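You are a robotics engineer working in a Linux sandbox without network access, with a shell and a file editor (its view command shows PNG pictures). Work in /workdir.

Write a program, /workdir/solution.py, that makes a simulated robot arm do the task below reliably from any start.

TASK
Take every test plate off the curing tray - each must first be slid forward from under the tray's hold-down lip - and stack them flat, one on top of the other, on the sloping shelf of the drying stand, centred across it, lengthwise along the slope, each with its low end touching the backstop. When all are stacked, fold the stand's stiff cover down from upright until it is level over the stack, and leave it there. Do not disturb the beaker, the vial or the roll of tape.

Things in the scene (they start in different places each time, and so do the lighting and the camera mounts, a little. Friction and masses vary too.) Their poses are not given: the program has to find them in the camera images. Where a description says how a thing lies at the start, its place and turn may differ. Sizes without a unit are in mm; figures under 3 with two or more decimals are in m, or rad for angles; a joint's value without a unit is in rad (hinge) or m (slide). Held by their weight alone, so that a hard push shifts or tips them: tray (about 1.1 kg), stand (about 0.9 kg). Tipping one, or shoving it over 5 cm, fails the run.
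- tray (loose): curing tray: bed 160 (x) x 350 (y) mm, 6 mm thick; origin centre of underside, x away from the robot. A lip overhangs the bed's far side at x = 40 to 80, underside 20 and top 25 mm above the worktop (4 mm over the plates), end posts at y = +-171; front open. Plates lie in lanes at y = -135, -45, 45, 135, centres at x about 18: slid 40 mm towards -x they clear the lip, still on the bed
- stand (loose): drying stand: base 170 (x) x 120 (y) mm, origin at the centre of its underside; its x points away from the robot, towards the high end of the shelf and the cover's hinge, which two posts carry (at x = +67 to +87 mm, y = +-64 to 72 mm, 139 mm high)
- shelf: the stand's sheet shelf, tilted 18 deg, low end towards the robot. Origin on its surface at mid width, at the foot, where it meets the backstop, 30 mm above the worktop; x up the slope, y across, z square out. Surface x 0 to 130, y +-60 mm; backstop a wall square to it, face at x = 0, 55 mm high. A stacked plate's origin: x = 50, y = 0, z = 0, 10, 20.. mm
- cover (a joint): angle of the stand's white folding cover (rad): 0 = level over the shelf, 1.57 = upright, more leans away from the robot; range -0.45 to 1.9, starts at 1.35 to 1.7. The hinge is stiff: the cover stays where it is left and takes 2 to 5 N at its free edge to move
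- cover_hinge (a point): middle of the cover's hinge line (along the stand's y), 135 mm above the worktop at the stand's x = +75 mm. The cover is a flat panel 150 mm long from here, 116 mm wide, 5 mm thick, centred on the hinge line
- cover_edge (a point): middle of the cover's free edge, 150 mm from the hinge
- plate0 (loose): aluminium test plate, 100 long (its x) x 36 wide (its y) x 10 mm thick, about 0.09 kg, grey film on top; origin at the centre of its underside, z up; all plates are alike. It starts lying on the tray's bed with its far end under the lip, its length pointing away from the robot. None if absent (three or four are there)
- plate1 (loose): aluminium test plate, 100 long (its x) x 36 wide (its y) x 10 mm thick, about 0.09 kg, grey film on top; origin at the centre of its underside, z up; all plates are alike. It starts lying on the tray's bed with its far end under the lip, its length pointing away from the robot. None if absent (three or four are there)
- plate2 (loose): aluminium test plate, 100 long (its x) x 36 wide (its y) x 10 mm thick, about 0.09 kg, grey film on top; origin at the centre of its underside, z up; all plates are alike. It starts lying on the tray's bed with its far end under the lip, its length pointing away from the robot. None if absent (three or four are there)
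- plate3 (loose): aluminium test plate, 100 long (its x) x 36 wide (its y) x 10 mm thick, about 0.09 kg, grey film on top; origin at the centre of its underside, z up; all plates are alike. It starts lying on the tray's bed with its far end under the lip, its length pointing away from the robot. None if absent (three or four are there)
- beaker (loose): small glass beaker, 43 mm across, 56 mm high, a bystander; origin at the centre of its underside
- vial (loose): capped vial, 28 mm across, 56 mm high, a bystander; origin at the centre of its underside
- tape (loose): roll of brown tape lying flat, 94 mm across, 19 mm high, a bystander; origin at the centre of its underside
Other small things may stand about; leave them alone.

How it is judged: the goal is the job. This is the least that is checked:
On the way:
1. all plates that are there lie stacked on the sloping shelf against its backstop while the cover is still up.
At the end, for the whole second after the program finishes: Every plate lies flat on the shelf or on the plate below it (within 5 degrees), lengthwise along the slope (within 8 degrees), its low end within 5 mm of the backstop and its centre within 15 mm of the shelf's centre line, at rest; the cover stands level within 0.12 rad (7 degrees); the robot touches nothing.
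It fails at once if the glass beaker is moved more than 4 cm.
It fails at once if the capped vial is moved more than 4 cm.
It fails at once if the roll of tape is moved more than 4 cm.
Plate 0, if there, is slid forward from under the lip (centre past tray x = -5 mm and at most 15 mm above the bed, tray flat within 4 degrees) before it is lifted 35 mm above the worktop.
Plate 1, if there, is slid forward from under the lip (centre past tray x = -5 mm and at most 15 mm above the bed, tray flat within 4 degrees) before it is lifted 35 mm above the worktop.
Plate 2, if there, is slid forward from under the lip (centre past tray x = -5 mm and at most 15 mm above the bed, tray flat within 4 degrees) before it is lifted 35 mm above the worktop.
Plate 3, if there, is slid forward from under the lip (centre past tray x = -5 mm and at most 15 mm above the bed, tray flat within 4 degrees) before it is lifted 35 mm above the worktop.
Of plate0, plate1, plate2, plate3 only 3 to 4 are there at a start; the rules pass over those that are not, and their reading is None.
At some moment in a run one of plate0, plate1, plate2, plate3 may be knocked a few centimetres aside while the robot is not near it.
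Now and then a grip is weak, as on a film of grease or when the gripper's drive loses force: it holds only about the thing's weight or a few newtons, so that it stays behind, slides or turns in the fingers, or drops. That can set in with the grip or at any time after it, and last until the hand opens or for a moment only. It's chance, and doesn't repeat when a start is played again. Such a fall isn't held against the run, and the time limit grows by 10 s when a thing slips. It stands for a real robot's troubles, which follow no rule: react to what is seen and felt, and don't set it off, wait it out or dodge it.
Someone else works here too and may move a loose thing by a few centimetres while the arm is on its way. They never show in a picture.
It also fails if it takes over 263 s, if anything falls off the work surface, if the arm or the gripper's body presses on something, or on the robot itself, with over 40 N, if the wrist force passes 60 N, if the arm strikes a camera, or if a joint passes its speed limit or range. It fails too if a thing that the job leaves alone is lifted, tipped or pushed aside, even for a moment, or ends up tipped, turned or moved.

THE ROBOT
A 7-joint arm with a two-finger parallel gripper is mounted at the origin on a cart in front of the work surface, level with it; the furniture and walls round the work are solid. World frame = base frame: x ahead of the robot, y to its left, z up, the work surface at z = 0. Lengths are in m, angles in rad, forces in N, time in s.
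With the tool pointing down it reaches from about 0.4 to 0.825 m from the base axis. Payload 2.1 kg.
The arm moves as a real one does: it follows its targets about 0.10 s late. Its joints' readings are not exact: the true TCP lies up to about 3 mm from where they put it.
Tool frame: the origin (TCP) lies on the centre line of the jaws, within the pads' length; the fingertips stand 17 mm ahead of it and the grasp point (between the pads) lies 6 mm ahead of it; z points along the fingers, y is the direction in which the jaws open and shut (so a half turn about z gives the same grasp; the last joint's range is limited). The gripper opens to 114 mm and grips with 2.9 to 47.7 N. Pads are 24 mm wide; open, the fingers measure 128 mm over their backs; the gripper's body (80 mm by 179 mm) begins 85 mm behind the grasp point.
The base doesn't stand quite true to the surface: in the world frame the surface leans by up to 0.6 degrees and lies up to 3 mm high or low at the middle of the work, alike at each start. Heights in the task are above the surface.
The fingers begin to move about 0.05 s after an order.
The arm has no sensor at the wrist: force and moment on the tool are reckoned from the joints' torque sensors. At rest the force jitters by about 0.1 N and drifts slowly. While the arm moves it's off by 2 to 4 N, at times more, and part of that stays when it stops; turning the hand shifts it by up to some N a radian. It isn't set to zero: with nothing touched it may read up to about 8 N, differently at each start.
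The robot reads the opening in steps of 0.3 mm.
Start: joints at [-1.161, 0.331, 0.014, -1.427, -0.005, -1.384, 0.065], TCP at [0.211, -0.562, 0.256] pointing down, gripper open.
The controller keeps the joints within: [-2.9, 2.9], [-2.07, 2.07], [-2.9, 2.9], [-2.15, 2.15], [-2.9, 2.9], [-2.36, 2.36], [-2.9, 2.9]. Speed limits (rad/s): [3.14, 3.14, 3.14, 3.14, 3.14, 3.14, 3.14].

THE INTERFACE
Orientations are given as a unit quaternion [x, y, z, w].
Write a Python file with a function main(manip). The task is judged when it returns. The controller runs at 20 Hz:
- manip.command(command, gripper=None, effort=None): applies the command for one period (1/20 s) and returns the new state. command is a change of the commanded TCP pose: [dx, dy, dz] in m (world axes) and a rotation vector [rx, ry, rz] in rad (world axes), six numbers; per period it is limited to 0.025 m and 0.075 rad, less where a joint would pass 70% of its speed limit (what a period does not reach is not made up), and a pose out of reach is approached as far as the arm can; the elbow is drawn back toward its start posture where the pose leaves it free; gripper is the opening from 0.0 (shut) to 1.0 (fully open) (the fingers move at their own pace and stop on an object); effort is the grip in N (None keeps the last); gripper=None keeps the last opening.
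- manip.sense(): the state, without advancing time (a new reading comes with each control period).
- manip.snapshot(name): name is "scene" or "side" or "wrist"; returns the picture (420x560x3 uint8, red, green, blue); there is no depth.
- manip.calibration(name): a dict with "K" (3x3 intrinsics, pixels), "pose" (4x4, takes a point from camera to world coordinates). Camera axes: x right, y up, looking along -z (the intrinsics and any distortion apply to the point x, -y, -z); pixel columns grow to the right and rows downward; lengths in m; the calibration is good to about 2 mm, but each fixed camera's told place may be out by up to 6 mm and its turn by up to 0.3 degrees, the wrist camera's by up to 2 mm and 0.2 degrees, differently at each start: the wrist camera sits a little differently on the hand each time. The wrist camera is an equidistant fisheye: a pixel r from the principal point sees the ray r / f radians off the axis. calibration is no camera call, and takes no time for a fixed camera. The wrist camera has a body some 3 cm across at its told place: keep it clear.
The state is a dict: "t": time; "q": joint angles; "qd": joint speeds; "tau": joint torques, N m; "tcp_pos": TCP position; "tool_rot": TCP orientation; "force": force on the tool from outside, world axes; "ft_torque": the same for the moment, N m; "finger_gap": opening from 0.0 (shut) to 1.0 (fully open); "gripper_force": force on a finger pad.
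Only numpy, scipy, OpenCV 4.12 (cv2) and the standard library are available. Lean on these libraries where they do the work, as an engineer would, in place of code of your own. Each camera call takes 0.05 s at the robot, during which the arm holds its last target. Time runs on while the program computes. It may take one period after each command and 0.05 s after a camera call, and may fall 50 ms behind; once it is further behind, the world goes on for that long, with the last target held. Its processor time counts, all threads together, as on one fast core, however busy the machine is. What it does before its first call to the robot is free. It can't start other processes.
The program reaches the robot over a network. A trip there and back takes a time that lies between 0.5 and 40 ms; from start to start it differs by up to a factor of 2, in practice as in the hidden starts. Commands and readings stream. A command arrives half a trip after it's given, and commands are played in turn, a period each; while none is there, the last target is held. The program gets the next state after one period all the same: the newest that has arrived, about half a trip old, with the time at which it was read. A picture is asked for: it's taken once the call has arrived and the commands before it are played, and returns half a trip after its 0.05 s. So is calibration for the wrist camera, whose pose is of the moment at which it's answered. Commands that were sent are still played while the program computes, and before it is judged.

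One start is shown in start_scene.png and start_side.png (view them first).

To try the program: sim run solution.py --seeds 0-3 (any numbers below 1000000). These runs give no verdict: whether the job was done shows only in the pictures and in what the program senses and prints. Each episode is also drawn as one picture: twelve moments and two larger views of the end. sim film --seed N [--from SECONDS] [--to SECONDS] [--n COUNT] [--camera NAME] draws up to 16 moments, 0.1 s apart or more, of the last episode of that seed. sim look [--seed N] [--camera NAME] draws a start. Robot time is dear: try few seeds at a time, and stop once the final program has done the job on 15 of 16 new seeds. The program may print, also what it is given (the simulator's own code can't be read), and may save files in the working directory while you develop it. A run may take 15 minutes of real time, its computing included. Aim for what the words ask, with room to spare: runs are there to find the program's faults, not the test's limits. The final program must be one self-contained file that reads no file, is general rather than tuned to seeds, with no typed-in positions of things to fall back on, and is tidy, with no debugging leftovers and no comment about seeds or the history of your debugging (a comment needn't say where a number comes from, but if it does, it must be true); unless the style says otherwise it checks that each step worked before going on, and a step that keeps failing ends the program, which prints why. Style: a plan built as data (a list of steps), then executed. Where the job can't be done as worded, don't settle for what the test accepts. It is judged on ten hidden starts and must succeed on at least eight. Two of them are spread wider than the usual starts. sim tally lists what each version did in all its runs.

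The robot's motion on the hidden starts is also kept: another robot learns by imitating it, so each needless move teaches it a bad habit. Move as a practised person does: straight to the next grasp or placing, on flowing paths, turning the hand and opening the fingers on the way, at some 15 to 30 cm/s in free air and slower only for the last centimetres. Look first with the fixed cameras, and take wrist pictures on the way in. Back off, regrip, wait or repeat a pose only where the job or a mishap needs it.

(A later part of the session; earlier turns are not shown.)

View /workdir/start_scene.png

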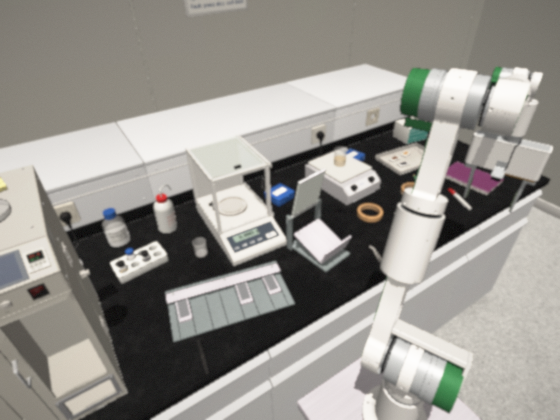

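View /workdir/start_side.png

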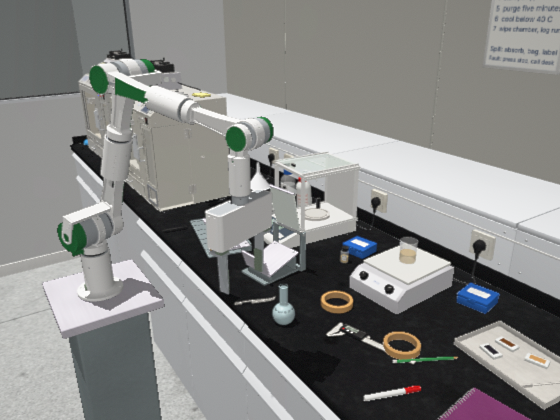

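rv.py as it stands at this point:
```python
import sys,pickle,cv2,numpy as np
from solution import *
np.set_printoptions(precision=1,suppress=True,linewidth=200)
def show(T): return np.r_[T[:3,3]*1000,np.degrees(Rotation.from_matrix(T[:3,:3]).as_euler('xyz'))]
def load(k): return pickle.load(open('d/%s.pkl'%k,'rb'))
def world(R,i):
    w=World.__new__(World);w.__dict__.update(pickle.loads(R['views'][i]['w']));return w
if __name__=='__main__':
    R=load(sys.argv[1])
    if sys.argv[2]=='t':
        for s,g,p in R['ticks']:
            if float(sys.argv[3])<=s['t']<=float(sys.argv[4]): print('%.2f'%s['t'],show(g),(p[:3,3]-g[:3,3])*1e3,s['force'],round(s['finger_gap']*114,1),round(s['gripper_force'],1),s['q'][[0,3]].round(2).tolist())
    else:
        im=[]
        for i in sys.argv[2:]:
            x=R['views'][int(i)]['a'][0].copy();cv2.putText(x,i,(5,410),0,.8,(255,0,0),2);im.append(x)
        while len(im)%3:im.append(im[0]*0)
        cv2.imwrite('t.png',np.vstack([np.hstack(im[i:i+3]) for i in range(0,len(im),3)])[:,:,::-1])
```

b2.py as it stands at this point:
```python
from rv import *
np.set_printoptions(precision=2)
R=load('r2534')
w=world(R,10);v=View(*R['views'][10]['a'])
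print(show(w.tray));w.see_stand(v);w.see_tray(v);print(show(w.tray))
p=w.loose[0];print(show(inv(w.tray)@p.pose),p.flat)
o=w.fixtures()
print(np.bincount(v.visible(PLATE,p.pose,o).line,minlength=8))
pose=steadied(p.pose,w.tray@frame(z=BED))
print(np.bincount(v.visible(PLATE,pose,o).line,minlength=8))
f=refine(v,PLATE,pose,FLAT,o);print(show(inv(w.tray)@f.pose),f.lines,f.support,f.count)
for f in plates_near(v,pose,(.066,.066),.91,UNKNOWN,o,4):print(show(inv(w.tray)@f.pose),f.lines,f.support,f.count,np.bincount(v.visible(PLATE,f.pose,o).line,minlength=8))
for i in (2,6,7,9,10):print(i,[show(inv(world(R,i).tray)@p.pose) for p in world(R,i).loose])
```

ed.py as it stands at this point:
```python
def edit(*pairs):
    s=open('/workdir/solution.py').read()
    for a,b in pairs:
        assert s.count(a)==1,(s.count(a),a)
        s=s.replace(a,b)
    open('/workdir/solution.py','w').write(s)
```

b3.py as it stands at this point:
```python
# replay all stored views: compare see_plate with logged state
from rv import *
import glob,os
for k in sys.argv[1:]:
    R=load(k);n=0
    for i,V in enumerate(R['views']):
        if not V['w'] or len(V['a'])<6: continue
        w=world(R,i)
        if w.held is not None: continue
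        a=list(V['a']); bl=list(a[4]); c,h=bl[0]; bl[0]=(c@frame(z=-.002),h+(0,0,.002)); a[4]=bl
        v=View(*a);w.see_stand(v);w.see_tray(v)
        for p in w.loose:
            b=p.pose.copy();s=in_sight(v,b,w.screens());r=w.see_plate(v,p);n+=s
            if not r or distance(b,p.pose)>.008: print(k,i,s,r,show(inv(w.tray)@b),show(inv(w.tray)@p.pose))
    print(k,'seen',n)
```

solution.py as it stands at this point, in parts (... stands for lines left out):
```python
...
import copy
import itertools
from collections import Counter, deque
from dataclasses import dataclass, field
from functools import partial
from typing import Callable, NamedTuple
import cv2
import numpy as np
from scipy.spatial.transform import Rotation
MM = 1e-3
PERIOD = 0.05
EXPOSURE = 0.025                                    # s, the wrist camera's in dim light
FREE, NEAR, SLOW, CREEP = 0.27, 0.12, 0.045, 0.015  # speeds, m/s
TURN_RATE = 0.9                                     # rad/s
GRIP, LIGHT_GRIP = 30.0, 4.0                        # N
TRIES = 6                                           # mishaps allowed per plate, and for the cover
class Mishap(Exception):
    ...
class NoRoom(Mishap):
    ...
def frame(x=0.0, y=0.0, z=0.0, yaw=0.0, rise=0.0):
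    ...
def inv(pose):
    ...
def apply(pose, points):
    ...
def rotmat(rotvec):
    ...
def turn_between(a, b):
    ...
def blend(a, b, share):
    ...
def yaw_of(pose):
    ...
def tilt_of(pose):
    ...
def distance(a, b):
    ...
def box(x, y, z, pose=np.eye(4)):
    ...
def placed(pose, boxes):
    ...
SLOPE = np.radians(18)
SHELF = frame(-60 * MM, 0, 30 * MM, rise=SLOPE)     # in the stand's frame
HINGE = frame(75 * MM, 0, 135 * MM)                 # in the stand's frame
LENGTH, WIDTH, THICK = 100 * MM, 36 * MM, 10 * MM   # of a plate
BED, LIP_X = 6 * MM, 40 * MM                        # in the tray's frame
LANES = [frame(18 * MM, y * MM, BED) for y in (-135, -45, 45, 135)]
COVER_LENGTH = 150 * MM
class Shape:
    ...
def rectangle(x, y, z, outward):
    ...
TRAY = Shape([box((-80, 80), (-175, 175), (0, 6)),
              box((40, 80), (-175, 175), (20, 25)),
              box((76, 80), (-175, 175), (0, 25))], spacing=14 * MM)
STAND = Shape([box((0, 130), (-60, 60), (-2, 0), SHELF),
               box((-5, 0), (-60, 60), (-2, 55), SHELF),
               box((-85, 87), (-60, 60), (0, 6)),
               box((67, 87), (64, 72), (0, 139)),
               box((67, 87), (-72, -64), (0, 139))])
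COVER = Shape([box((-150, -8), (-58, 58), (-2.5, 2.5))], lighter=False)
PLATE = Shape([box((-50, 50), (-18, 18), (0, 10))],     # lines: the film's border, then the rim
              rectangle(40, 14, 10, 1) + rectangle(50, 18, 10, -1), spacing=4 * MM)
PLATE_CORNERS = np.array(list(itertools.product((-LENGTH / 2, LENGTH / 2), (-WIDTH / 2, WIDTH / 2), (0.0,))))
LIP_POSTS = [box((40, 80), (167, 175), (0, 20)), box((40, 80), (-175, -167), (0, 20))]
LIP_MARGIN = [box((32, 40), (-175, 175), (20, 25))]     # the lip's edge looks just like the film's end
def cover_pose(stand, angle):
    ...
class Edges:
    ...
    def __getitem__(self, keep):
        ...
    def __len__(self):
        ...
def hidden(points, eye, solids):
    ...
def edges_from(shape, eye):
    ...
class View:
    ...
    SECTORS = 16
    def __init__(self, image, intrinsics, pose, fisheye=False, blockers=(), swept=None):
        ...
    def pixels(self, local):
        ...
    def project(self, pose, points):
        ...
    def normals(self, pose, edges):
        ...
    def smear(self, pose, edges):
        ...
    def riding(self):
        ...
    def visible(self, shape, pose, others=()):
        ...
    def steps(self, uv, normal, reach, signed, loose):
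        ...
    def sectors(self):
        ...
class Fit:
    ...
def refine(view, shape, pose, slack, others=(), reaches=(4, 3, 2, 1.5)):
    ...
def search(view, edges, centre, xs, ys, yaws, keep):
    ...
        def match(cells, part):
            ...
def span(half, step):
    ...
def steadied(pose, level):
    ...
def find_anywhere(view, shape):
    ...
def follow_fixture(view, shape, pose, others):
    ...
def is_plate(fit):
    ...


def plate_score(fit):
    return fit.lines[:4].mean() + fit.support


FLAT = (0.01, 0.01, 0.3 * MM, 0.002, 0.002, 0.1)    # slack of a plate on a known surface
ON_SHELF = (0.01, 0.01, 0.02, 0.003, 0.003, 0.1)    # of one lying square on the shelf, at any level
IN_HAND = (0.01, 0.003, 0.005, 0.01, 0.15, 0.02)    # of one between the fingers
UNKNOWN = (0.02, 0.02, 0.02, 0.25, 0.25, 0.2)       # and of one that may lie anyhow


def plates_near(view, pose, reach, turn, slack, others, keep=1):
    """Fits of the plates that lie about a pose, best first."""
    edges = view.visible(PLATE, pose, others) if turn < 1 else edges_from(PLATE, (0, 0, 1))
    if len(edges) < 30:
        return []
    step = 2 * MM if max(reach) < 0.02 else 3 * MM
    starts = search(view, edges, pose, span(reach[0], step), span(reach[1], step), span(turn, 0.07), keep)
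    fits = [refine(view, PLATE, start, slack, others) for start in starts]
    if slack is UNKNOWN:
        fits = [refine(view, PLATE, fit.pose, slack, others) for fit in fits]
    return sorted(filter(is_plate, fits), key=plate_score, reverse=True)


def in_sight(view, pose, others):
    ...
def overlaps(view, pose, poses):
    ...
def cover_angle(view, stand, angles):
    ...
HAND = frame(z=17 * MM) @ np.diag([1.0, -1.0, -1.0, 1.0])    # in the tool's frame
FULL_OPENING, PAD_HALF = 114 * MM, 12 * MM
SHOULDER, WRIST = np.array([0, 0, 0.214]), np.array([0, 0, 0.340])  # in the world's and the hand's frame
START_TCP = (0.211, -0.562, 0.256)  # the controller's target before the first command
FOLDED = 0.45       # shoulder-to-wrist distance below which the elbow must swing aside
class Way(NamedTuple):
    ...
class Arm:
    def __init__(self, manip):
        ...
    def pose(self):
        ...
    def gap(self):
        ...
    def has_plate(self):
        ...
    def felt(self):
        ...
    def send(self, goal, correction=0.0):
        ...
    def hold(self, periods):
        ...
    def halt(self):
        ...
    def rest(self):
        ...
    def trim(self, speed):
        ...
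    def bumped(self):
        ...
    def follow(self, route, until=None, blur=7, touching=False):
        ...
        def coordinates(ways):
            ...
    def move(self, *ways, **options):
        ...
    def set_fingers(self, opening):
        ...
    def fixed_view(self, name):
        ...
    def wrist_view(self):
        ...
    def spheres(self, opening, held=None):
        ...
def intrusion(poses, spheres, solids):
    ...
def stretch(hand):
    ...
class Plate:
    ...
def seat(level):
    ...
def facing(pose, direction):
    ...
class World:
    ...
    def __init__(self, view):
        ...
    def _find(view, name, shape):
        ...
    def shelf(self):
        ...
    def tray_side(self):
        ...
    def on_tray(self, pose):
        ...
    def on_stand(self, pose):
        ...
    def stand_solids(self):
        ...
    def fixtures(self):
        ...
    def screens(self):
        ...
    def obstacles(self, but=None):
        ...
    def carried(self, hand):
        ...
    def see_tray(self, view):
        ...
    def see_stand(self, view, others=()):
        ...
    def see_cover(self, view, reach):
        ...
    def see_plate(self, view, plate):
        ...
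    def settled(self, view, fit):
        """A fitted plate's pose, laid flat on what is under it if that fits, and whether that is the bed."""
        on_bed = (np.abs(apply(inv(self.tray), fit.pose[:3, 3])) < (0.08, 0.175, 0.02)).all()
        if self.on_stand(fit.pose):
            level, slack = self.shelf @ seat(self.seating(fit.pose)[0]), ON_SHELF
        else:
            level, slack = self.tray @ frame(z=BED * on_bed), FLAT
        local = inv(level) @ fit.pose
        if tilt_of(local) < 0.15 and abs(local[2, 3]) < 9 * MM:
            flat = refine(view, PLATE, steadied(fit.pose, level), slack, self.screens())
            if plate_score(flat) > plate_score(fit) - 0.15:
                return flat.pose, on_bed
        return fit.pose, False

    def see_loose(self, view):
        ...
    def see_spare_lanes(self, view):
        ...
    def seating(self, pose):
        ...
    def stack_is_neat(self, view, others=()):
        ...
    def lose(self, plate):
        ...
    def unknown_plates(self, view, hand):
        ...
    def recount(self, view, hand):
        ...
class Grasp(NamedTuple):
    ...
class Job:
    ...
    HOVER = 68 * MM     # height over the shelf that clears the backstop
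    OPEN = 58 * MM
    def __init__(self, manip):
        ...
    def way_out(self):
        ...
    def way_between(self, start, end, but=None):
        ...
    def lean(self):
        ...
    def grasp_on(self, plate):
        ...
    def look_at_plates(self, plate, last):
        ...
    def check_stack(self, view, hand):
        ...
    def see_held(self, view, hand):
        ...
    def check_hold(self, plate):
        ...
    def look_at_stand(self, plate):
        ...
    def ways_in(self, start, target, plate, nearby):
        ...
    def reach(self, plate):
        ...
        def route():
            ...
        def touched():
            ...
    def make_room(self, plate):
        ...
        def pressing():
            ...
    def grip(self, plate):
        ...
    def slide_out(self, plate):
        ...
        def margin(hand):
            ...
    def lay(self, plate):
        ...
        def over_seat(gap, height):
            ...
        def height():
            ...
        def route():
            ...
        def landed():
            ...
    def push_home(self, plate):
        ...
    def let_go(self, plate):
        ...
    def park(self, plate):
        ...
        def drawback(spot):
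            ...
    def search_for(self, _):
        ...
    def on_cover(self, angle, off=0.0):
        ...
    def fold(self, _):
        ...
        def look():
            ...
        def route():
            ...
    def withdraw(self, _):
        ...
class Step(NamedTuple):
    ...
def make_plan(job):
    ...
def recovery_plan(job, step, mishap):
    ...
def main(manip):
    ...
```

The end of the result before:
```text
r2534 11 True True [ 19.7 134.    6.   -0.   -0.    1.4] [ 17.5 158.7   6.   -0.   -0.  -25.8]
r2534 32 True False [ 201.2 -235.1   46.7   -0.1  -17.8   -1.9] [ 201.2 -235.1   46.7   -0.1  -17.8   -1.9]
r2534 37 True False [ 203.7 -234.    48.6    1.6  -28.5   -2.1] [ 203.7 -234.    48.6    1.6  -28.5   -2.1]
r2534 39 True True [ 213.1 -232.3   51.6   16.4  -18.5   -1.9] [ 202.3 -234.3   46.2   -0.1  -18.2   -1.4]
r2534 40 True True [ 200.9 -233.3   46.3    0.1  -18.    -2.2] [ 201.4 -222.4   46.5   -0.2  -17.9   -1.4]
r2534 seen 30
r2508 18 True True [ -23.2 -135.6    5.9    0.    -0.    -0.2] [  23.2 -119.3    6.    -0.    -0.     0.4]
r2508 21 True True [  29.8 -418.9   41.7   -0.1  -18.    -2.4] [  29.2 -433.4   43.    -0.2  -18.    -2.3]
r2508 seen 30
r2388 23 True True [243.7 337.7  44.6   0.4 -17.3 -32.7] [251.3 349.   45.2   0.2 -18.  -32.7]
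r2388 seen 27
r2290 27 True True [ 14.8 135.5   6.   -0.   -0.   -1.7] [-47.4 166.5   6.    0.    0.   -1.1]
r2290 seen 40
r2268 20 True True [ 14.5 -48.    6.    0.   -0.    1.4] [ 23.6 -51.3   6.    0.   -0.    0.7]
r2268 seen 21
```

```bash
cd /workdir && grep -n -A8 "view 18$" d/r2508.txt | cut -c1-200; grep -B3 -A8 -E "view (32|37|39|40)$" d/r2534.txt | cut -c1-200; python3 rv.py r2534 31 32 37 38 39 40; cp t.png t1.png; python3 rv.py r2508 17 18 19
```

View /workdir/t1.png

View /workdir/t.png

```text
107:28.23 view 18
108-28.23   tray True [506.7 192.2  -1.5   0.    0.   -7.8] 26
109-28.23   stand True [ 498.2 -190.5   -2.4    0.     0.1  -10.1] 23
110-28.23   plate True True [  23.2 -119.4    6.    -0.    -0.     0.2] 67
111-28.23   plate True True [ 15.6 135.7   5.9  -0.   -0.   -0.7] 0
112-28.23   seating (0, np.False_) [ 49.4 -40.1  -2.4  -4.6   1.   -0.4]
113-28.23   seating (0, np.False_) [49.1  1.3 -3.2  4.1  2.3 -0.3]
114-28.23   seating (0, np.False_) [ 49.9 -39.   -0.5  -0.   -0.   -0.3]
115-28.23   seating (0, np.True_) [49.5  0.7 -2.1  0.   0.  -0.2]
44.98   recount True 2 0 False [array([400.4, 136.3,   3.5,   0. ,   0. ,  -3. ]), array([ 611.1, -155. ,   42.1,   -0.1,  -18.1,   -4.8])] 739
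44.98 REACH
44.98   grasp [0.  0.  3.5 0.  0.  0. ] (0.058, np.True_, np.float64(177.9071849924444)) 12
46.22 view 32
46.22   stand True [ 619.3 -194.1   -0.1   -0.1    0.1   -4.7] 26
46.22   plate True True [-24.4  45.8   5.9   0.   -0.   -0.1] 4
46.22   seating (1, np.True_) [49.9 -3.4  7.1  1.   1.1 -0.5]
46.22   plate True False [ 196.3 -275.9   55.3    0.   -18.    -2.3] 71
46.22   grasp [-0.   0.   3.5  0.   0.   0. ] (0.058, np.False_, np.int64(0)) 4
47.05 view 33
47.05   stand True [ 619.8 -194.2   -0.5   -0.2   -0.1   -4.8] 26
47.05   plate True True [-24.4  45.8   5.9   0.   -0.   -0.1] 0
--
50.93   recount True 2 0 False [array([400.4, 136.3,   3.5,   0. ,   0. ,  -3. ]), array([ 614.4, -154.6,   45.4,    1.7,  -28.1,   -5.1])] 703
50.93 REACH
50.93   grasp [-4.   0.   3.5  0.   0.   0. ] (0.058, np.True_, np.float64(201.57558995770285)) 11
52.60 view 37
52.60   stand True [ 619.6 -194.2   -0.8   -0.     0.1   -4.8] 28
52.60   plate True True [-24.4  45.8   5.9   0.   -0.   -0.1] 0
52.60   seating (1, np.True_) [49.7 -0.5  7.3  1.   1.  -0.1]
52.60   plate True False [ 196.3 -273.1   54.8   -0.   -18.    -1.9] 75
52.60   grasp [ 0.  -0.   3.5  0.   0.   0. ] (0.058, np.False_, np.int64(0)) 3
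53.67 GRIP
54.02   gripped [-1.1  0.  -3.4  0.   0.   0. ]
54.02 SLIDE_OUT
--
54.99   recount True 2 0 False [array([400.4, 136.3,   3.5,   0. ,   0. ,  -3. ]), array([ 621.9, -153.1,   48.2,   16.3,  -18.5,   -5. ])] 707
54.99 REACH
54.99   grasp [0.  0.  3.5 0.  0.  0. ] (0.058, np.True_, np.float64(210.5173466509328)) 7
56.55 view 39
56.55   stand True [ 619.8 -194.9   -0.6   -0.2   -0.1   -4.7] 32
56.55   plate True True [-24.4  45.8   5.9   0.   -0.   -0.1] 0
56.55   seating (0, np.False_) [51.4 38.5  3.   1.8 -2.8 -0.7]
56.55   plate True False [ 200.5 -234.4   46.2   -0.   -18.2   -2.1] 16
56.55   grasp [0.  0.  3.5 0.  0.  0. ] (0.058, np.True_, np.float64(168.34348307092716)) 11
57.42 ## 57.4 s, reach: there is no room for a finger beside the plate.
57.42 MAKE_ROOM
60.37 LET_GO
60.77 SEARCH_FOR
60.83 view 40
60.83   tray False [422.5  89.3  -2.4   0.    0.   -2.9] 0
60.83   stand True [ 620.  -193.7   -0.6   -0.1    0.1   -4.8] 35
60.83   plate True True [-24.4  45.8   5.9   0.   -0.   -0.1] 0
60.83   seating (0, np.False_) [50.2 49.7 -0.6  0.3 -0.3  0.5]
60.83   plate True False [ 201.4 -222.4   46.5   -0.2  -17.9   -1.4] 15
60.83   seating (0, np.False_) [50.2 49.7 -0.6  0.2 -0.3  0.5]
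60.83   seating (1, np.True_) [50.1  1.7  9.  -0.1 -0.9  0.4]
60.83   seating (0, np.False_) [50.1 49.7 -1.  -0.  -0.   0.5]
```

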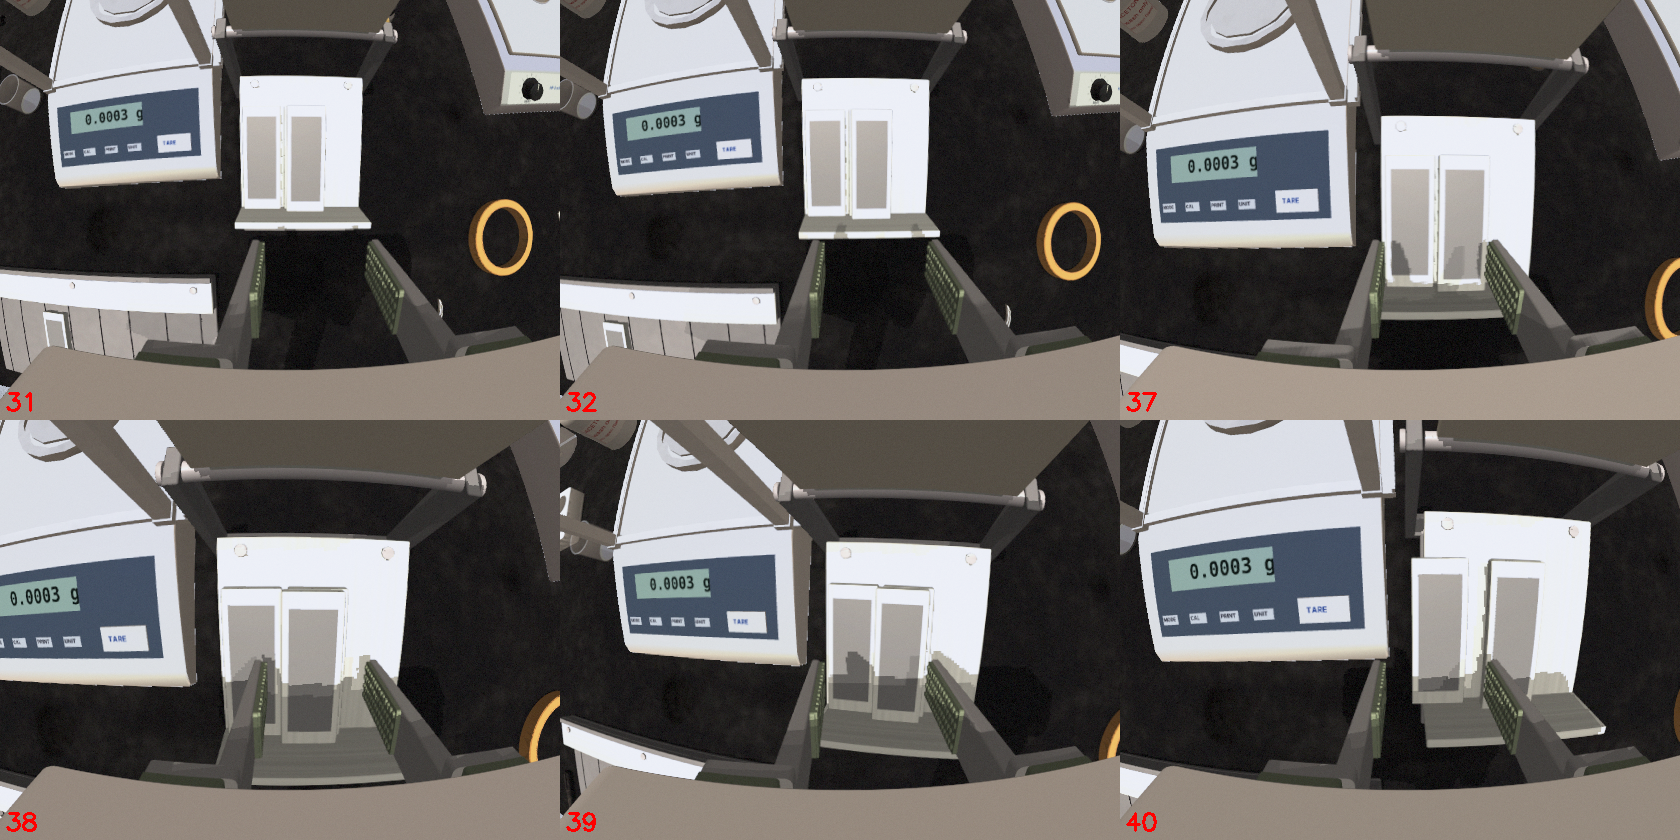

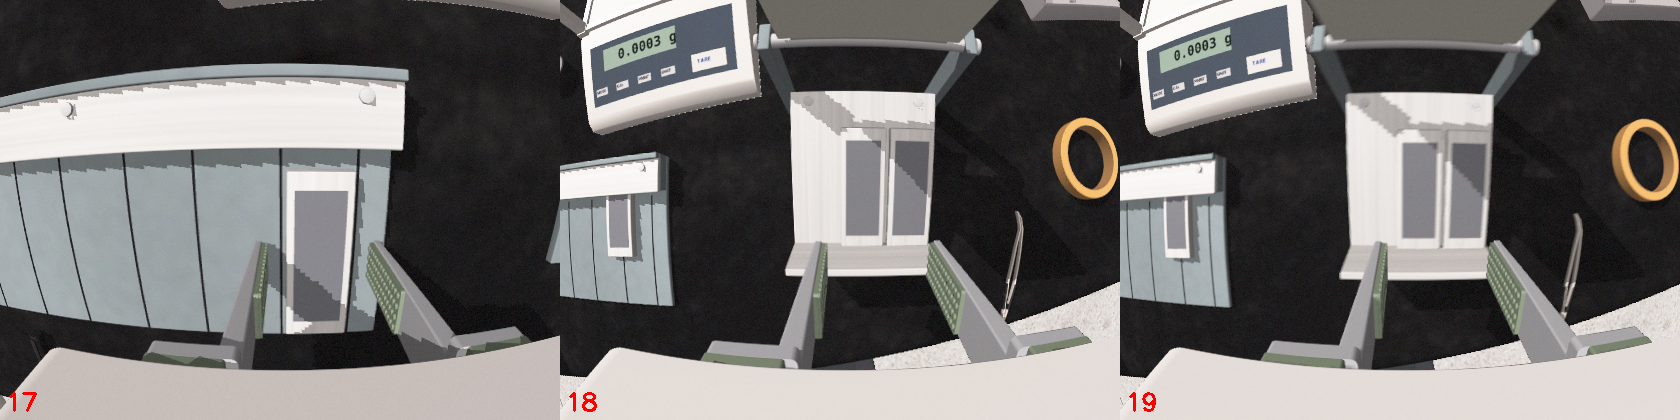

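```bash
cd /workdir && cat > b2.py <<'E'
from rv import *
np.set_printoptions(precision=2)
R=load('r2534')
for i in (31,32,37):
  w=world(R,32 if i==31 else i);v=View(*R['views'][i]['a'])
  w.see_stand(v)
  p=w.loose[1];o=w.screens();pose=p.pose;print(i,show(inv(w.shelf)@pose))
  e=v.visible(PLATE,pose,o)
  for reach,turn,keep,st in(((.012,.008),.14,1,.002),((.066,.066),.91,4,.003)):
    for s in search(v,e,pose,span(reach[0],st),span(reach[1],st),span(turn,.07),keep):
        f=refine(v,PLATE,s,UNKNOWN,o);g=refine(v,PLATE,f.pose,UNKNOWN,o)
        print('  ',show(inv(w.shelf)@s),show(inv(w.shelf)@g.pose),g.lines,round(g.support,2),g.count)
  g=refine(v,PLATE,w.shelf@frame(.0505,.0385),ON_SHELF,o);print('true',show(inv(w.shelf)@g.pose),g.lines,round(g.support,2),g.count)
E
python3 b2.py
```

```text
31 [49.73 38.45 -2.4  -0.    0.   -0.04]
   [49.73 38.45 -2.4  -0.    0.   -0.04] [49.25 37.98 -3.58 -3.27  3.68  0.22] [1.   1.   1.   1.   0.45 0.36 1.   0.01] 0.68 122
   [49.73 38.45 -2.4  -0.    0.   -0.04] [49.25 37.98 -3.58 -3.27  3.68  0.22] [1.   1.   1.   1.   0.45 0.36 1.   0.01] 0.68 122
   [46.7  -3.55 -2.39 -0.    0.   -0.04] [49.52 -3.5   6.94  1.11  1.84 -0.19] [1.   1.   1.   1.   0.4  0.16 1.   0.34] 0.66 122
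   [25.73 38.47 -2.39 -0.    0.   -0.04] [34.53 37.75 20.67 -2.52 -3.43 -0.34] [0.83 0.   0.   0.06 0.41 0.95 1.   0.03] 0.52 104
   [76.73 38.43 -2.4  -0.    0.   -0.04] [76.69 38.34 19.26  0.71  1.81  0.15] [0.66 0.   0.   0.21 0.31 1.   0.03 1.  ] 0.47 122
true [49.72 38.41 -1.69 -0.    0.01 -0.05] [1.   1.   1.   1.   0.45 0.32 1.   0.01] 0.67 122
32 [49.73 38.45 -2.4  -0.    0.   -0.04]
   [49.73 38.45 -2.4  -0.    0.   -0.04] [52.65 38.71 10.18  0.52 -9.59  0.21] [1.   0.35 1.   0.97 0.83 0.76 1.   0.22] 0.75 122
   [49.73 38.45 -2.4  -0.    0.   -0.04] [52.65 38.71 10.18  0.52 -9.59  0.21] [1.   0.35 1.   0.97 0.83 0.76 1.   0.22] 0.75 122
   [25.73 38.47 -2.39 -0.    0.   -0.04] [33.95 39.31 16.04  3.94  1.73  0.04] [0.84 0.   0.   0.03 0.85 1.   1.   0.06] 0.6 98
   [76.73 38.43 -2.4  -0.    0.   -0.04] [77.73 39.9  16.16  7.79 -2.   -0.11] [0.67 0.   0.05 0.12 0.61 1.   0.05 1.  ] 0.53 122
   [49.7  -3.55 -2.39 -0.    0.   -0.04] [49.94 -3.38  7.05  0.97  1.12 -0.54] [1.   1.   1.   1.   0.46 0.75 1.   0.31] 0.79 122
true [49.86 38.51 -4.32 -0.    0.01  0.05] [1.   1.   1.   1.   0.83 0.44 1.   0.24] 0.79 122
37 [ 53.7   38.75   0.25   1.61 -10.47  -0.22]
   [ 49.77  38.76  -0.48   1.61 -10.47  -0.22] [ 54.48  38.03  19.55  -2.23 -14.14   0.89] [1.   0.55 1.   0.94 1.   0.96 1.   0.  ] 0.84 121
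   [ 50.75  38.76  -0.29   1.61 -10.47  -0.22] [ 54.55  38.05  19.95  -2.34 -14.32   0.91] [1.   0.5  1.   0.94 1.   1.   1.   0.  ] 0.84 122
   [ 41.95  -3.19  -3.09   1.61 -10.47  -0.22] [49.69 -0.53  7.28  1.02  1.02 -0.14] [1.   1.   1.   1.   0.34 1.   1.   0.41] 0.85 114
   [ 77.3   38.65   4.61   1.61 -10.47  -0.22] [ 77.92  37.67  24.07  -5.16 -13.87   0.58] [0.7  0.46 0.02 0.01 0.76 0.83 0.14 1.  ] 0.6 120
   [ 33.05  38.83  -3.57   1.61 -10.47  -0.22] [ 32.65  39.83   9.6    8.99 -32.04   0.07] [0.9  0.83 0.   0.03 0.88 1.   0.   0.08] 0.76 91
true [50.07 38.32 -1.44  0.    0.   -0.48] [1.   1.   1.   1.   0.59 0.6  1.   0.03] 0.76 122
```

```bash
cd /workdir && cat > e1.py <<'E'
from ed import edit
edit(
('''        fits = [refine(view, PLATE, fit.pose, slack, others) for fit in fits]
''','''        fits = ([refine(view, PLATE, fit.pose, slack, others) for fit in fits]
                + [refine(view, PLATE, start, ON_SHELF, others) for start in starts])
'''),
('return fit.lines[:4].mean() + fit.support','return 2 * fit.lines[:4].mean() + fit.support'),
('plate_score(fit) - 0.15','plate_score(fit) - 0.2'),
('# of one lying square on the shelf, at any level','# of one parallel to it, at any height'),
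)
E
python3 e1.py; sed -i 's/ON_SHELF = (0.01, 0.01, 0.02, 0.003, 0.003, 0.1)    #/PARALLEL = (0.01, 0.01, 0.02, 0.003, 0.003, 0.1)    #/; s/ON_SHELF/PARALLEL/g' solution.py
python3 b3.py r2534 r2508 r2388 r2290 r2268
cat > b4.py <<'E'
from rv import *
import time
for k in sys.argv[1:]:
    R=load(k);log=R['log'];cur=None
    for l in log:
        a=l.split()
        if a[1]=='view':cur=int(a[2])
        if a[1]=='recount':
            w=world(R,cur);v=View(*R['views'][cur]['a']);w.see_tray(v);w.see_stand(v);t=time.process_time()
            r=w.recount(v,R['views'][cur]['hand'])
            print(k,cur,'old',' '.join(a[2:6]),'new',r,w.stacked,w.missing,w.stack_in_doubt,[show(inv(w.shelf)@p.pose) for p in w.loose if not w.on_tray(p.pose)],round(time.process_time()-t,2))
E
python3 b4.py r2534 r2508 r2388 r2290 r2268
```

```text
r2534 11 True True [ 19.7 134.    6.   -0.   -0.    1.4] [ 17.5 158.7   6.   -0.   -0.  -25.8]
r2534 37 True True [ 203.7 -234.    48.6    1.6  -28.5   -2.1] [ 199.5 -233.9   59.5    1.5  -28.5   -1.8]
r2534 39 True True [ 213.1 -232.3   51.6   16.4  -18.5   -1.9] [ 202.3 -234.3   46.2   -0.1  -18.2   -1.4]
r2534 40 True True [ 200.9 -233.3   46.3    0.1  -18.    -2.2] [ 201.4 -222.4   46.5   -0.2  -17.9   -1.4]
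r2534 seen 30
r2508 18 True True [ -23.2 -135.6    5.9    0.    -0.    -0.2] [  23.2 -119.3    6.    -0.    -0.     0.4]
r2508 21 True True [  29.8 -418.9   41.7   -0.1  -18.    -2.4] [  29.2 -433.4   43.    -0.2  -18.    -2.3]
r2508 seen 30
r2388 23 True True [243.7 337.7  44.6   0.4 -17.3 -32.7] [251.3 349.   45.2   0.2 -18.  -32.7]
r2388 seen 27
r2290 27 True True [ 14.8 135.5   6.   -0.   -0.   -1.7] [-47.4 166.5   6.    0.    0.   -1.1]
r2290 seen 40
r2268 20 True True [ 14.5 -48.    6.    0.   -0.    1.4] [ 23.6 -51.3   6.    0.   -0.    0.7]
r2268 seen 21
r2534 5 old True 0 0 False new True 0 0 False [array([-87.7,  47.5,  -7.5,  -4.8,  17.4, -15.8])] 0.62
r2534 13 old True 1 0 False new True 1 0 False [] 0.02
r2534 29 old False 3 0 True new False 3 0 True [] 0.01
r2534 30 old False 3 0 True new True 2 0 False [array([49.7, 38.6, -2.4, -0. ,  0. ,  0. ])] 0.86
r2534 31 old True 2 0 False new True 2 0 False [array([49.7, 38.5, -2.4, -0. ,  0. , -0. ])] 0.83
r2534 36 old True 2 0 False new True 2 0 False [array([49.7, 38.5, -1.1, -0. ,  0. ,  0.1])] 0.74
r2534 38 old True 2 0 False new True 2 0 False [array([49.5, 38.5, -1.7,  0. , -0. , -0.3])] 0.7
r2534 40 old True 2 0 False new True 2 0 False [array([50.1, 49.7, -1. , -0. , -0. ,  0.5])] 0.78
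r2508 17 old False 2 0 True new False 2 0 True [] 0.01
r2508 18 old True 1 0 False new True 1 0 False [array([ 49.9, -39.1,  -1.1,  -0. ,  -0. ,  -0.3])] 0.79
r2508 21 old True 1 0 False new True 1 0 False [array([ 49.6, -53.5,  -1.4,   0. ,   0. ,  -0.2])] 0.82
r2388 17 old False 2 0 True new False 2 0 True [] 0.01
r2388 18 old False 2 0 True new True 1 0 False [array([49.5, 39. , -2.5, -0. ,  0. , -0.1])] 0.69
r2388 19 old False 2 0 True new False 2 0 True [] 0.76
r2388 20 old True 1 0 False new True 1 0 False [array([49.6, 38. , -3.7,  0. ,  0. , -0.3])] 0.67
r2388 23 old True 1 0 False new True 1 0 False [array([49.9, 52.1, -0.9,  0. , -0. ,  0. ])] 0.71
r2290 11 old False 1 0 True new False 1 0 True [] 0.02
r2290 12 old True 0 0 False new True 0 0 False [array([52. , 30.3, -4.3, -0. ,  0. , 17.6])] 0.61
r2290 29 old True 3 0 False new True 3 0 False [] 0.68
r2290 33 old False 3 0 True new False 3 0 True [] 0.01
r2290 34 old True 2 0 True new True 2 0 True [array([ 51.9, -13.1,  15.8,   0. ,   0. , -19.4])] 0.8
r2268 4 old True 0 0 False new True 0 0 False [array([-103.8, -109.5,   -1.1,    4.9,   17.5,   16.6])] 0.54
r2268 14 old True 1 0 True new True 1 0 True [array([ 24.7, -24.9,  37.2,   4.4,  33.3,   7.9])] 0.61
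r2268 24 old True 3 0 False new True 3 0 False [] 0.73
r2268 29 old True 3 0 False new True 3 0 False [array([   6.8, -102.3,  -38.5,   -8.5,   16. ,  -28.4])] 0.84
```

```bash
cd /workdir && sim tally dev.py; awk 'length>120{print FILENAME": "FNR": "length}' solution.py; python3 -m pyflakes solution.py; sim run solution.py --seeds 100-103
```

```text
version 1, cap.py: 2 runs, on seeds 0-1; peak wrist force 0 N, highest fall 0 mm, largest shift of a thing to be left alone 0 mm
version 2, cap.py: 10 runs, on seeds 2-11; peak wrist force 0 N, highest fall 0 mm, largest shift of a thing to be left alone 0 mm
version 3, ex1.py: 1 runs, on seeds 0; peak wrist force 3 N, highest fall 0 mm, largest shift of a thing to be left alone 0 mm
version 4, ex2.py: 1 runs, on seeds 0; peak wrist force 11 N, highest fall 0 mm, largest shift of a thing to be left alone 0 mm
version 5, ex3.py: 1 runs, on seeds 0; peak wrist force 1 N, highest fall 0 mm, largest shift of a thing to be left alone 0 mm
version 6, dev.py: 13 runs, on seeds 0-12; peak wrist force 17 N, highest fall 0 mm, largest shift of a thing to be left alone 10 mm
version 7, iA.py: 3 runs, on seeds 10-11; peak wrist force 24 N, highest fall 73 mm, largest shift of a thing to be left alone 1 mm
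version 8, iB.py: 2 runs, on seeds 9; peak wrist force 31 N, highest fall 6 mm, largest shift of a thing to be left alone 0 mm
version 9, iC.py: 1 runs, on seeds 12; peak wrist force 16 N, highest fall 4 mm, largest shift of a thing to be left alone 0 mm
version 10, iC.py: 1 runs, on seeds 11; peak wrist force 10 N, highest fall 1 mm, largest shift of a thing to be left alone 0 mm
version 11, iD.py: 1 runs, on seeds 8; peak wrist force 10 N, highest fall 78 mm, largest shift of a thing to be left alone 0 mm
The program as it stands hasn't run.
solution.py: 552: 121
solution.py: 939: 121
solution.py: 941: 122
solution.py: 1020: 125
solution.py: 1050: 123
seed 100: ran (46.11 s, 2.42 s of it while the program computed)
  peaks (forces smoothed over 0.04 s; joint_speed as a share of its limit): {'wrist_N': 5.98, 'joint_speed': 0.72}; upsets: ['plate3 knocked at 7.6 s']
  printed:
    10.8 s, push_home: the plate is not seated against the backstop.
    Done: 4 plates stacked, cover at -0.01 rad.
seed 101: ran (31.27 s, 1.15 s of it while the program computed)
  peaks (forces smoothed over 0.04 s; joint_speed as a share of its limit): {'wrist_N': 6.74, 'joint_speed': 0.42}
  printed:
    Done: 3 plates stacked, cover at 0.01 rad.
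seed 102: ran (47.01 s, 2.47 s of it while the program computed)
  peaks (forces smoothed over 0.04 s; joint_speed as a share of its limit): {'wrist_N': 9.55, 'joint_speed': 0.61}; upsets: ['stand was moved 26 mm at 2.3 s', 'plate1 knocked at 18.0 s']
  printed:
    23.4 s, lay: the stack has been disturbed.
    Done: 3 plates stacked, cover at -0.02 rad.
seed 103: ran (64.06 s, 3.66 s of it while the program computed)
  peaks (forces smoothed over 0.04 s; joint_speed as a share of its limit): {'wrist_N': 14.24, 'joint_speed': 0.4}; upsets: ['stand was moved 18 mm at 2.2 s', 'plate2 knocked at 28.3 s']
  printed:
    34.6 s, lay: the stack has been disturbed.
    42.9 s, reach: there is no room for a finger beside the plate.
    Done: 4 plates stacked, cover at -0.01 rad.
seed 100 drawn, picture: /workdir/pics/film_40_100.png
seed 101 drawn, picture: /workdir/pics/film_40_101.png
seed 102 drawn, picture: /workdir/pics/film_40_102.png
seed 103 drawn, picture: /workdir/pics/film_40_103.png
4 run
```

View /workdir/pics/film_40_100.png

View /workdir/pics/film_40_102.png

View /workdir/pics/film_40_103.png

```bash
cd /workdir && sim tally | tail -2; sim film --seed 100 --from 8.5 --to 17 --n 16 --camera wrist
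```

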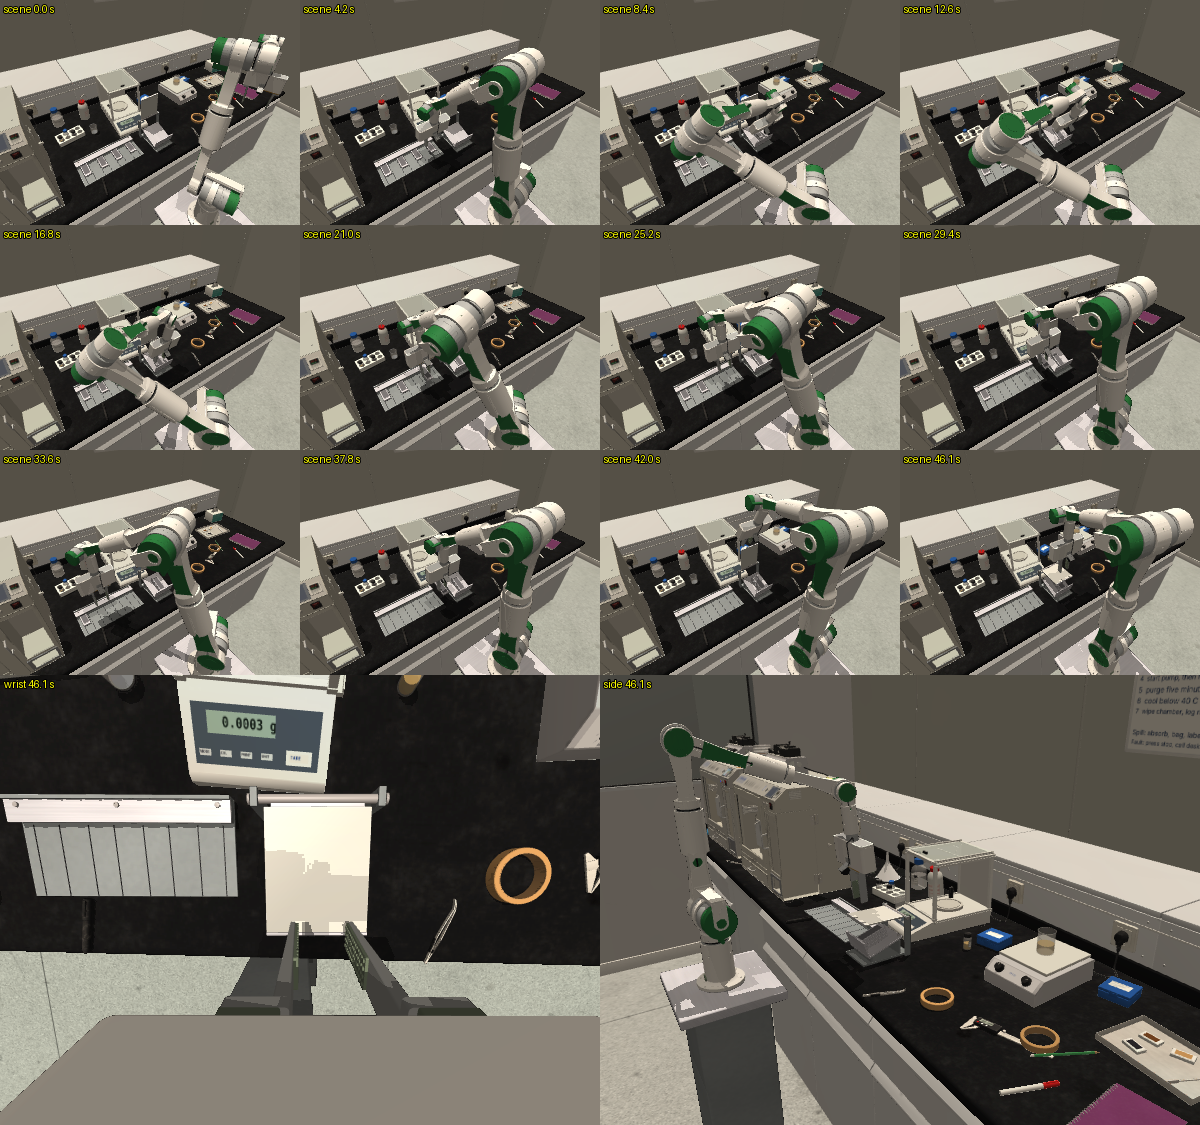

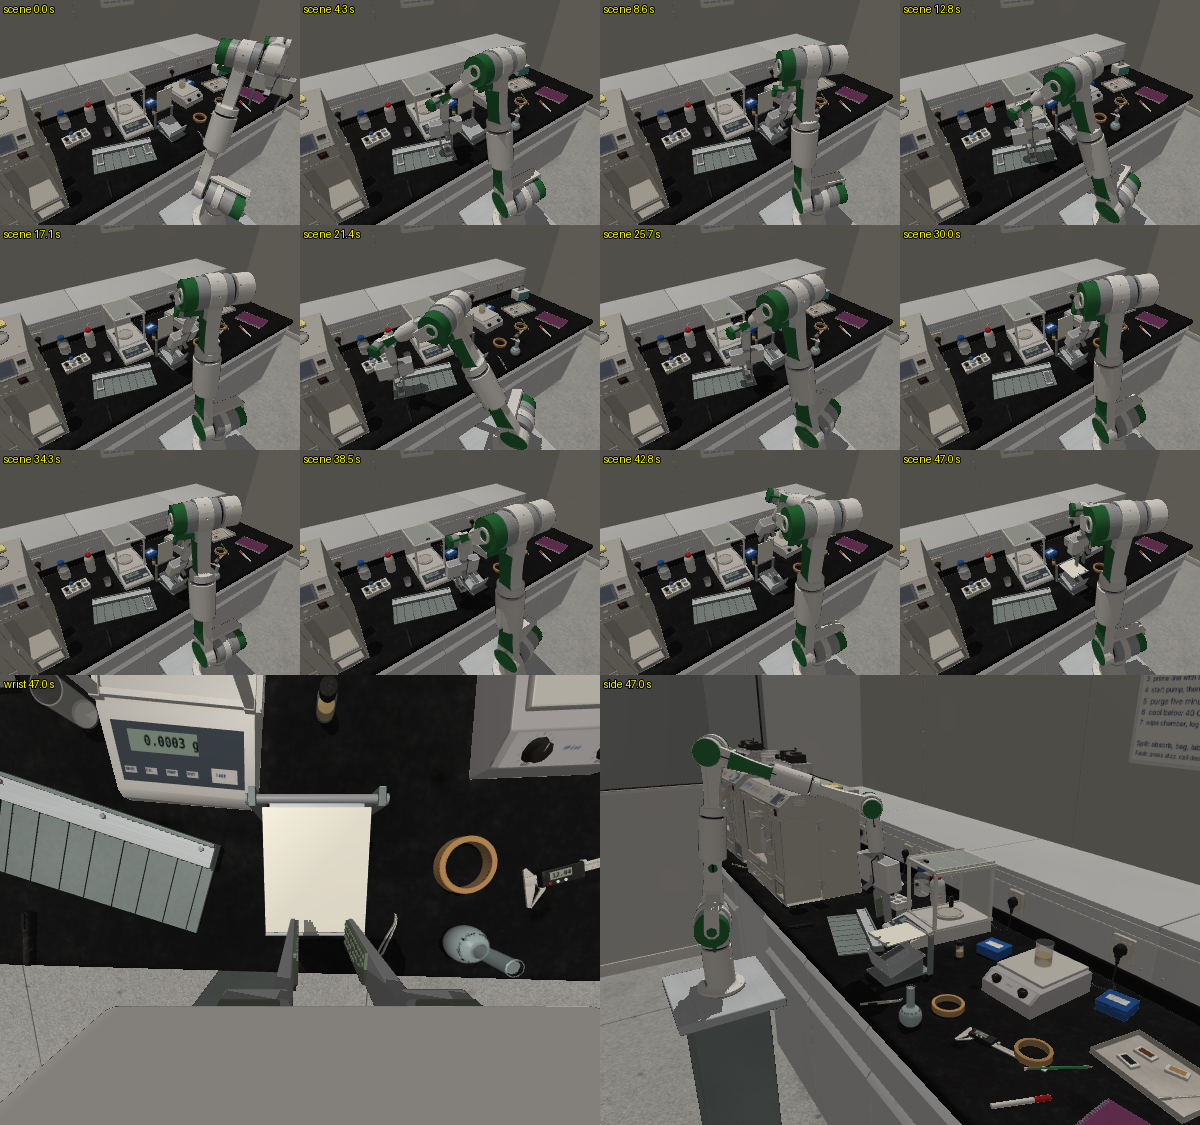

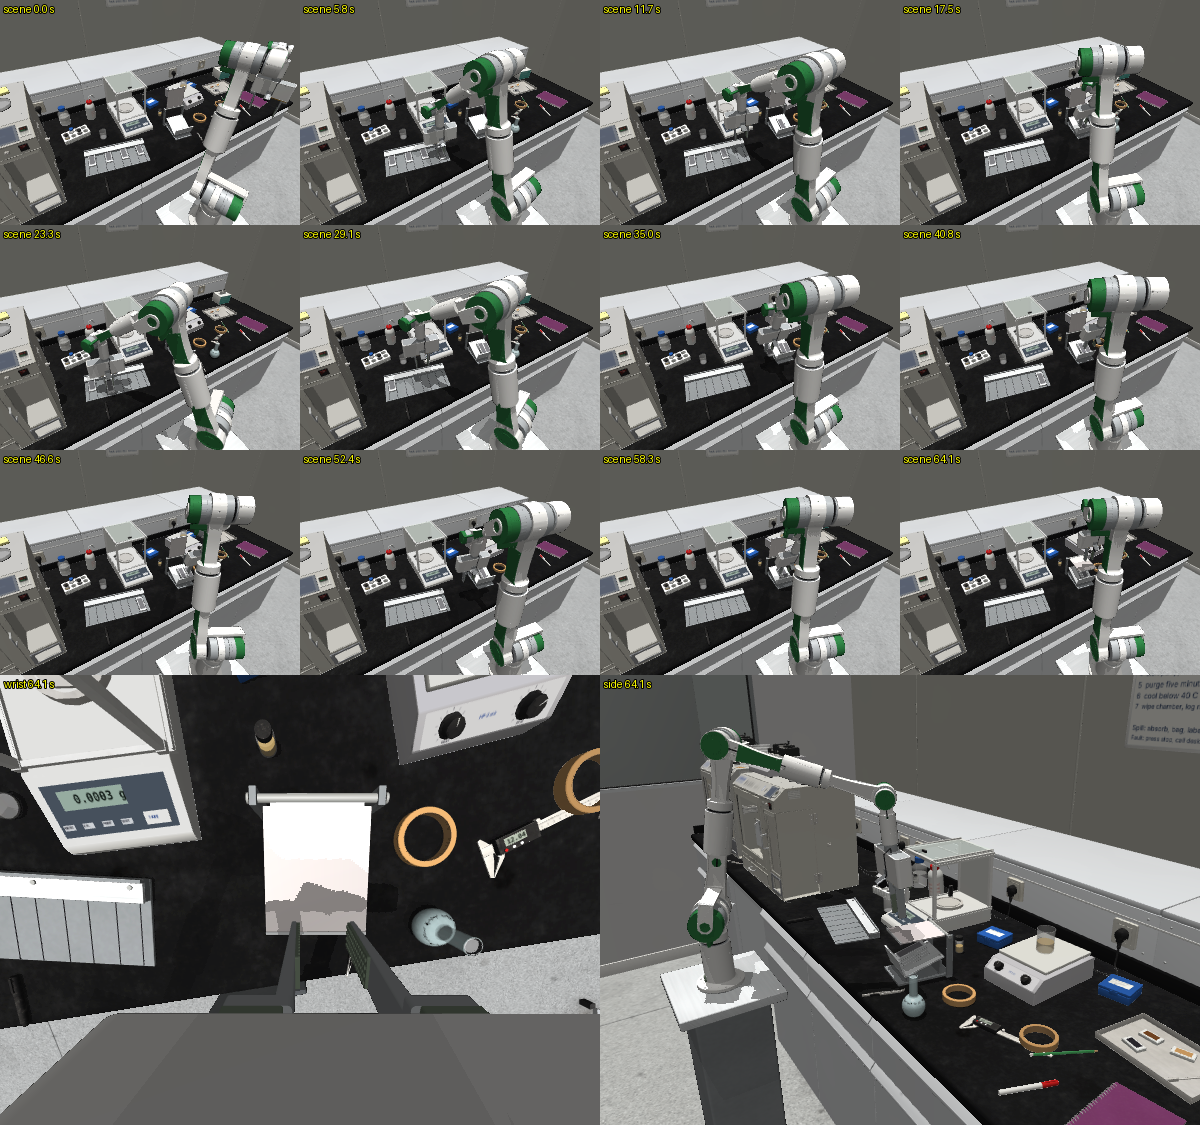

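```text
version 11, iD.py: 1 runs, on seeds 8; peak wrist force 10 N, highest fall 78 mm, largest shift of a thing to be left alone 0 mm
version 12, solution.py as it stands: 4 runs, on seeds 100-103; peak wrist force 14 N, highest fall 3 mm, largest shift of a thing to be left alone 0 mm
picture: /workdir/pics/part_1_100.png
```

View /workdir/pics/part_1_100.png

```bash
cd /workdir && sim run dev.py --seeds 100
```

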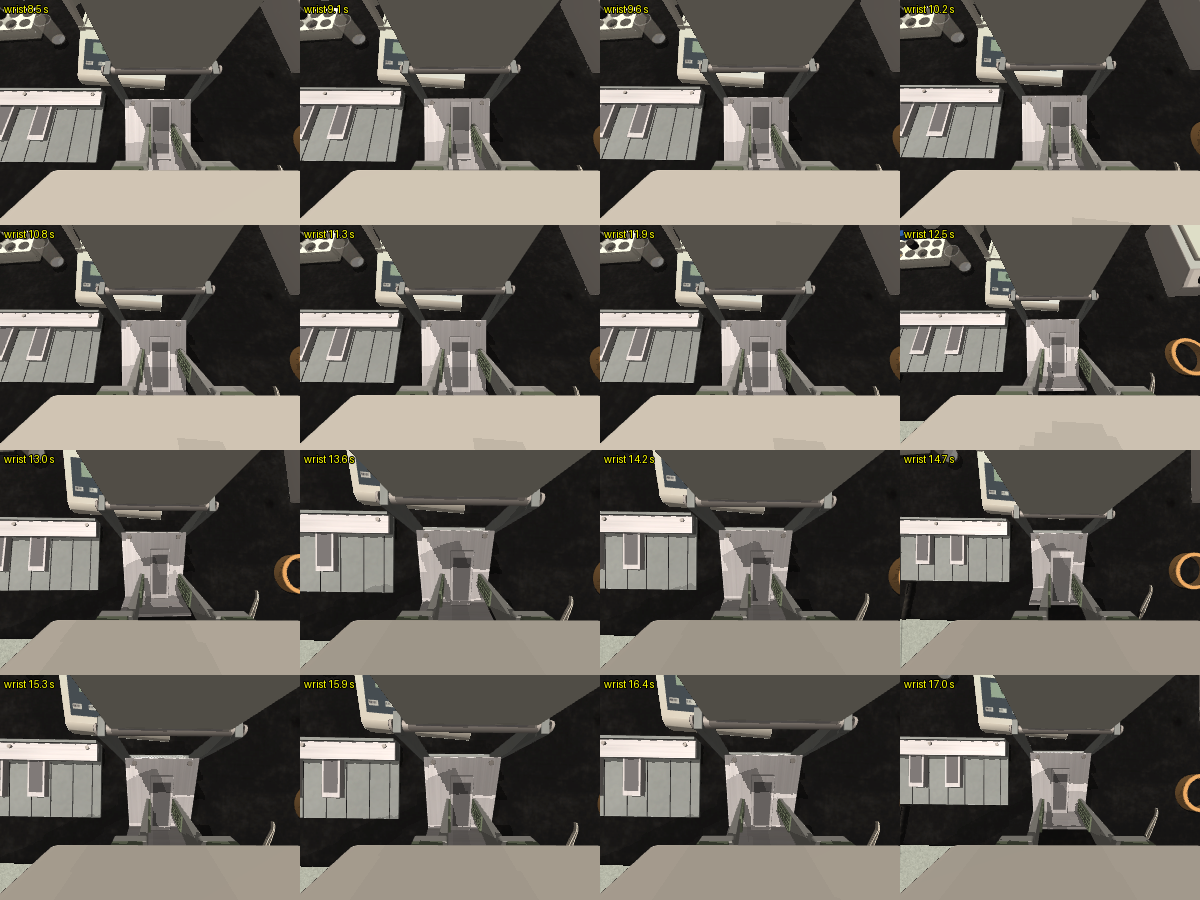

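```text
seed 100: ran (46.63 s, 2.68 s of it while the program computed)
  peaks (forces smoothed over 0.04 s; joint_speed as a share of its limit): {'wrist_N': 6.74, 'joint_speed': 0.71}; upsets: ['plate3 knocked at 7.6 s']
  printed:
    10.8 s, push_home: the plate is not seated against the backstop.
    Done: 4 plates stacked, cover at -0.00 rad.
    r3093
seed 100 drawn, picture: /workdir/pics/film_41_100.png
1 run
```

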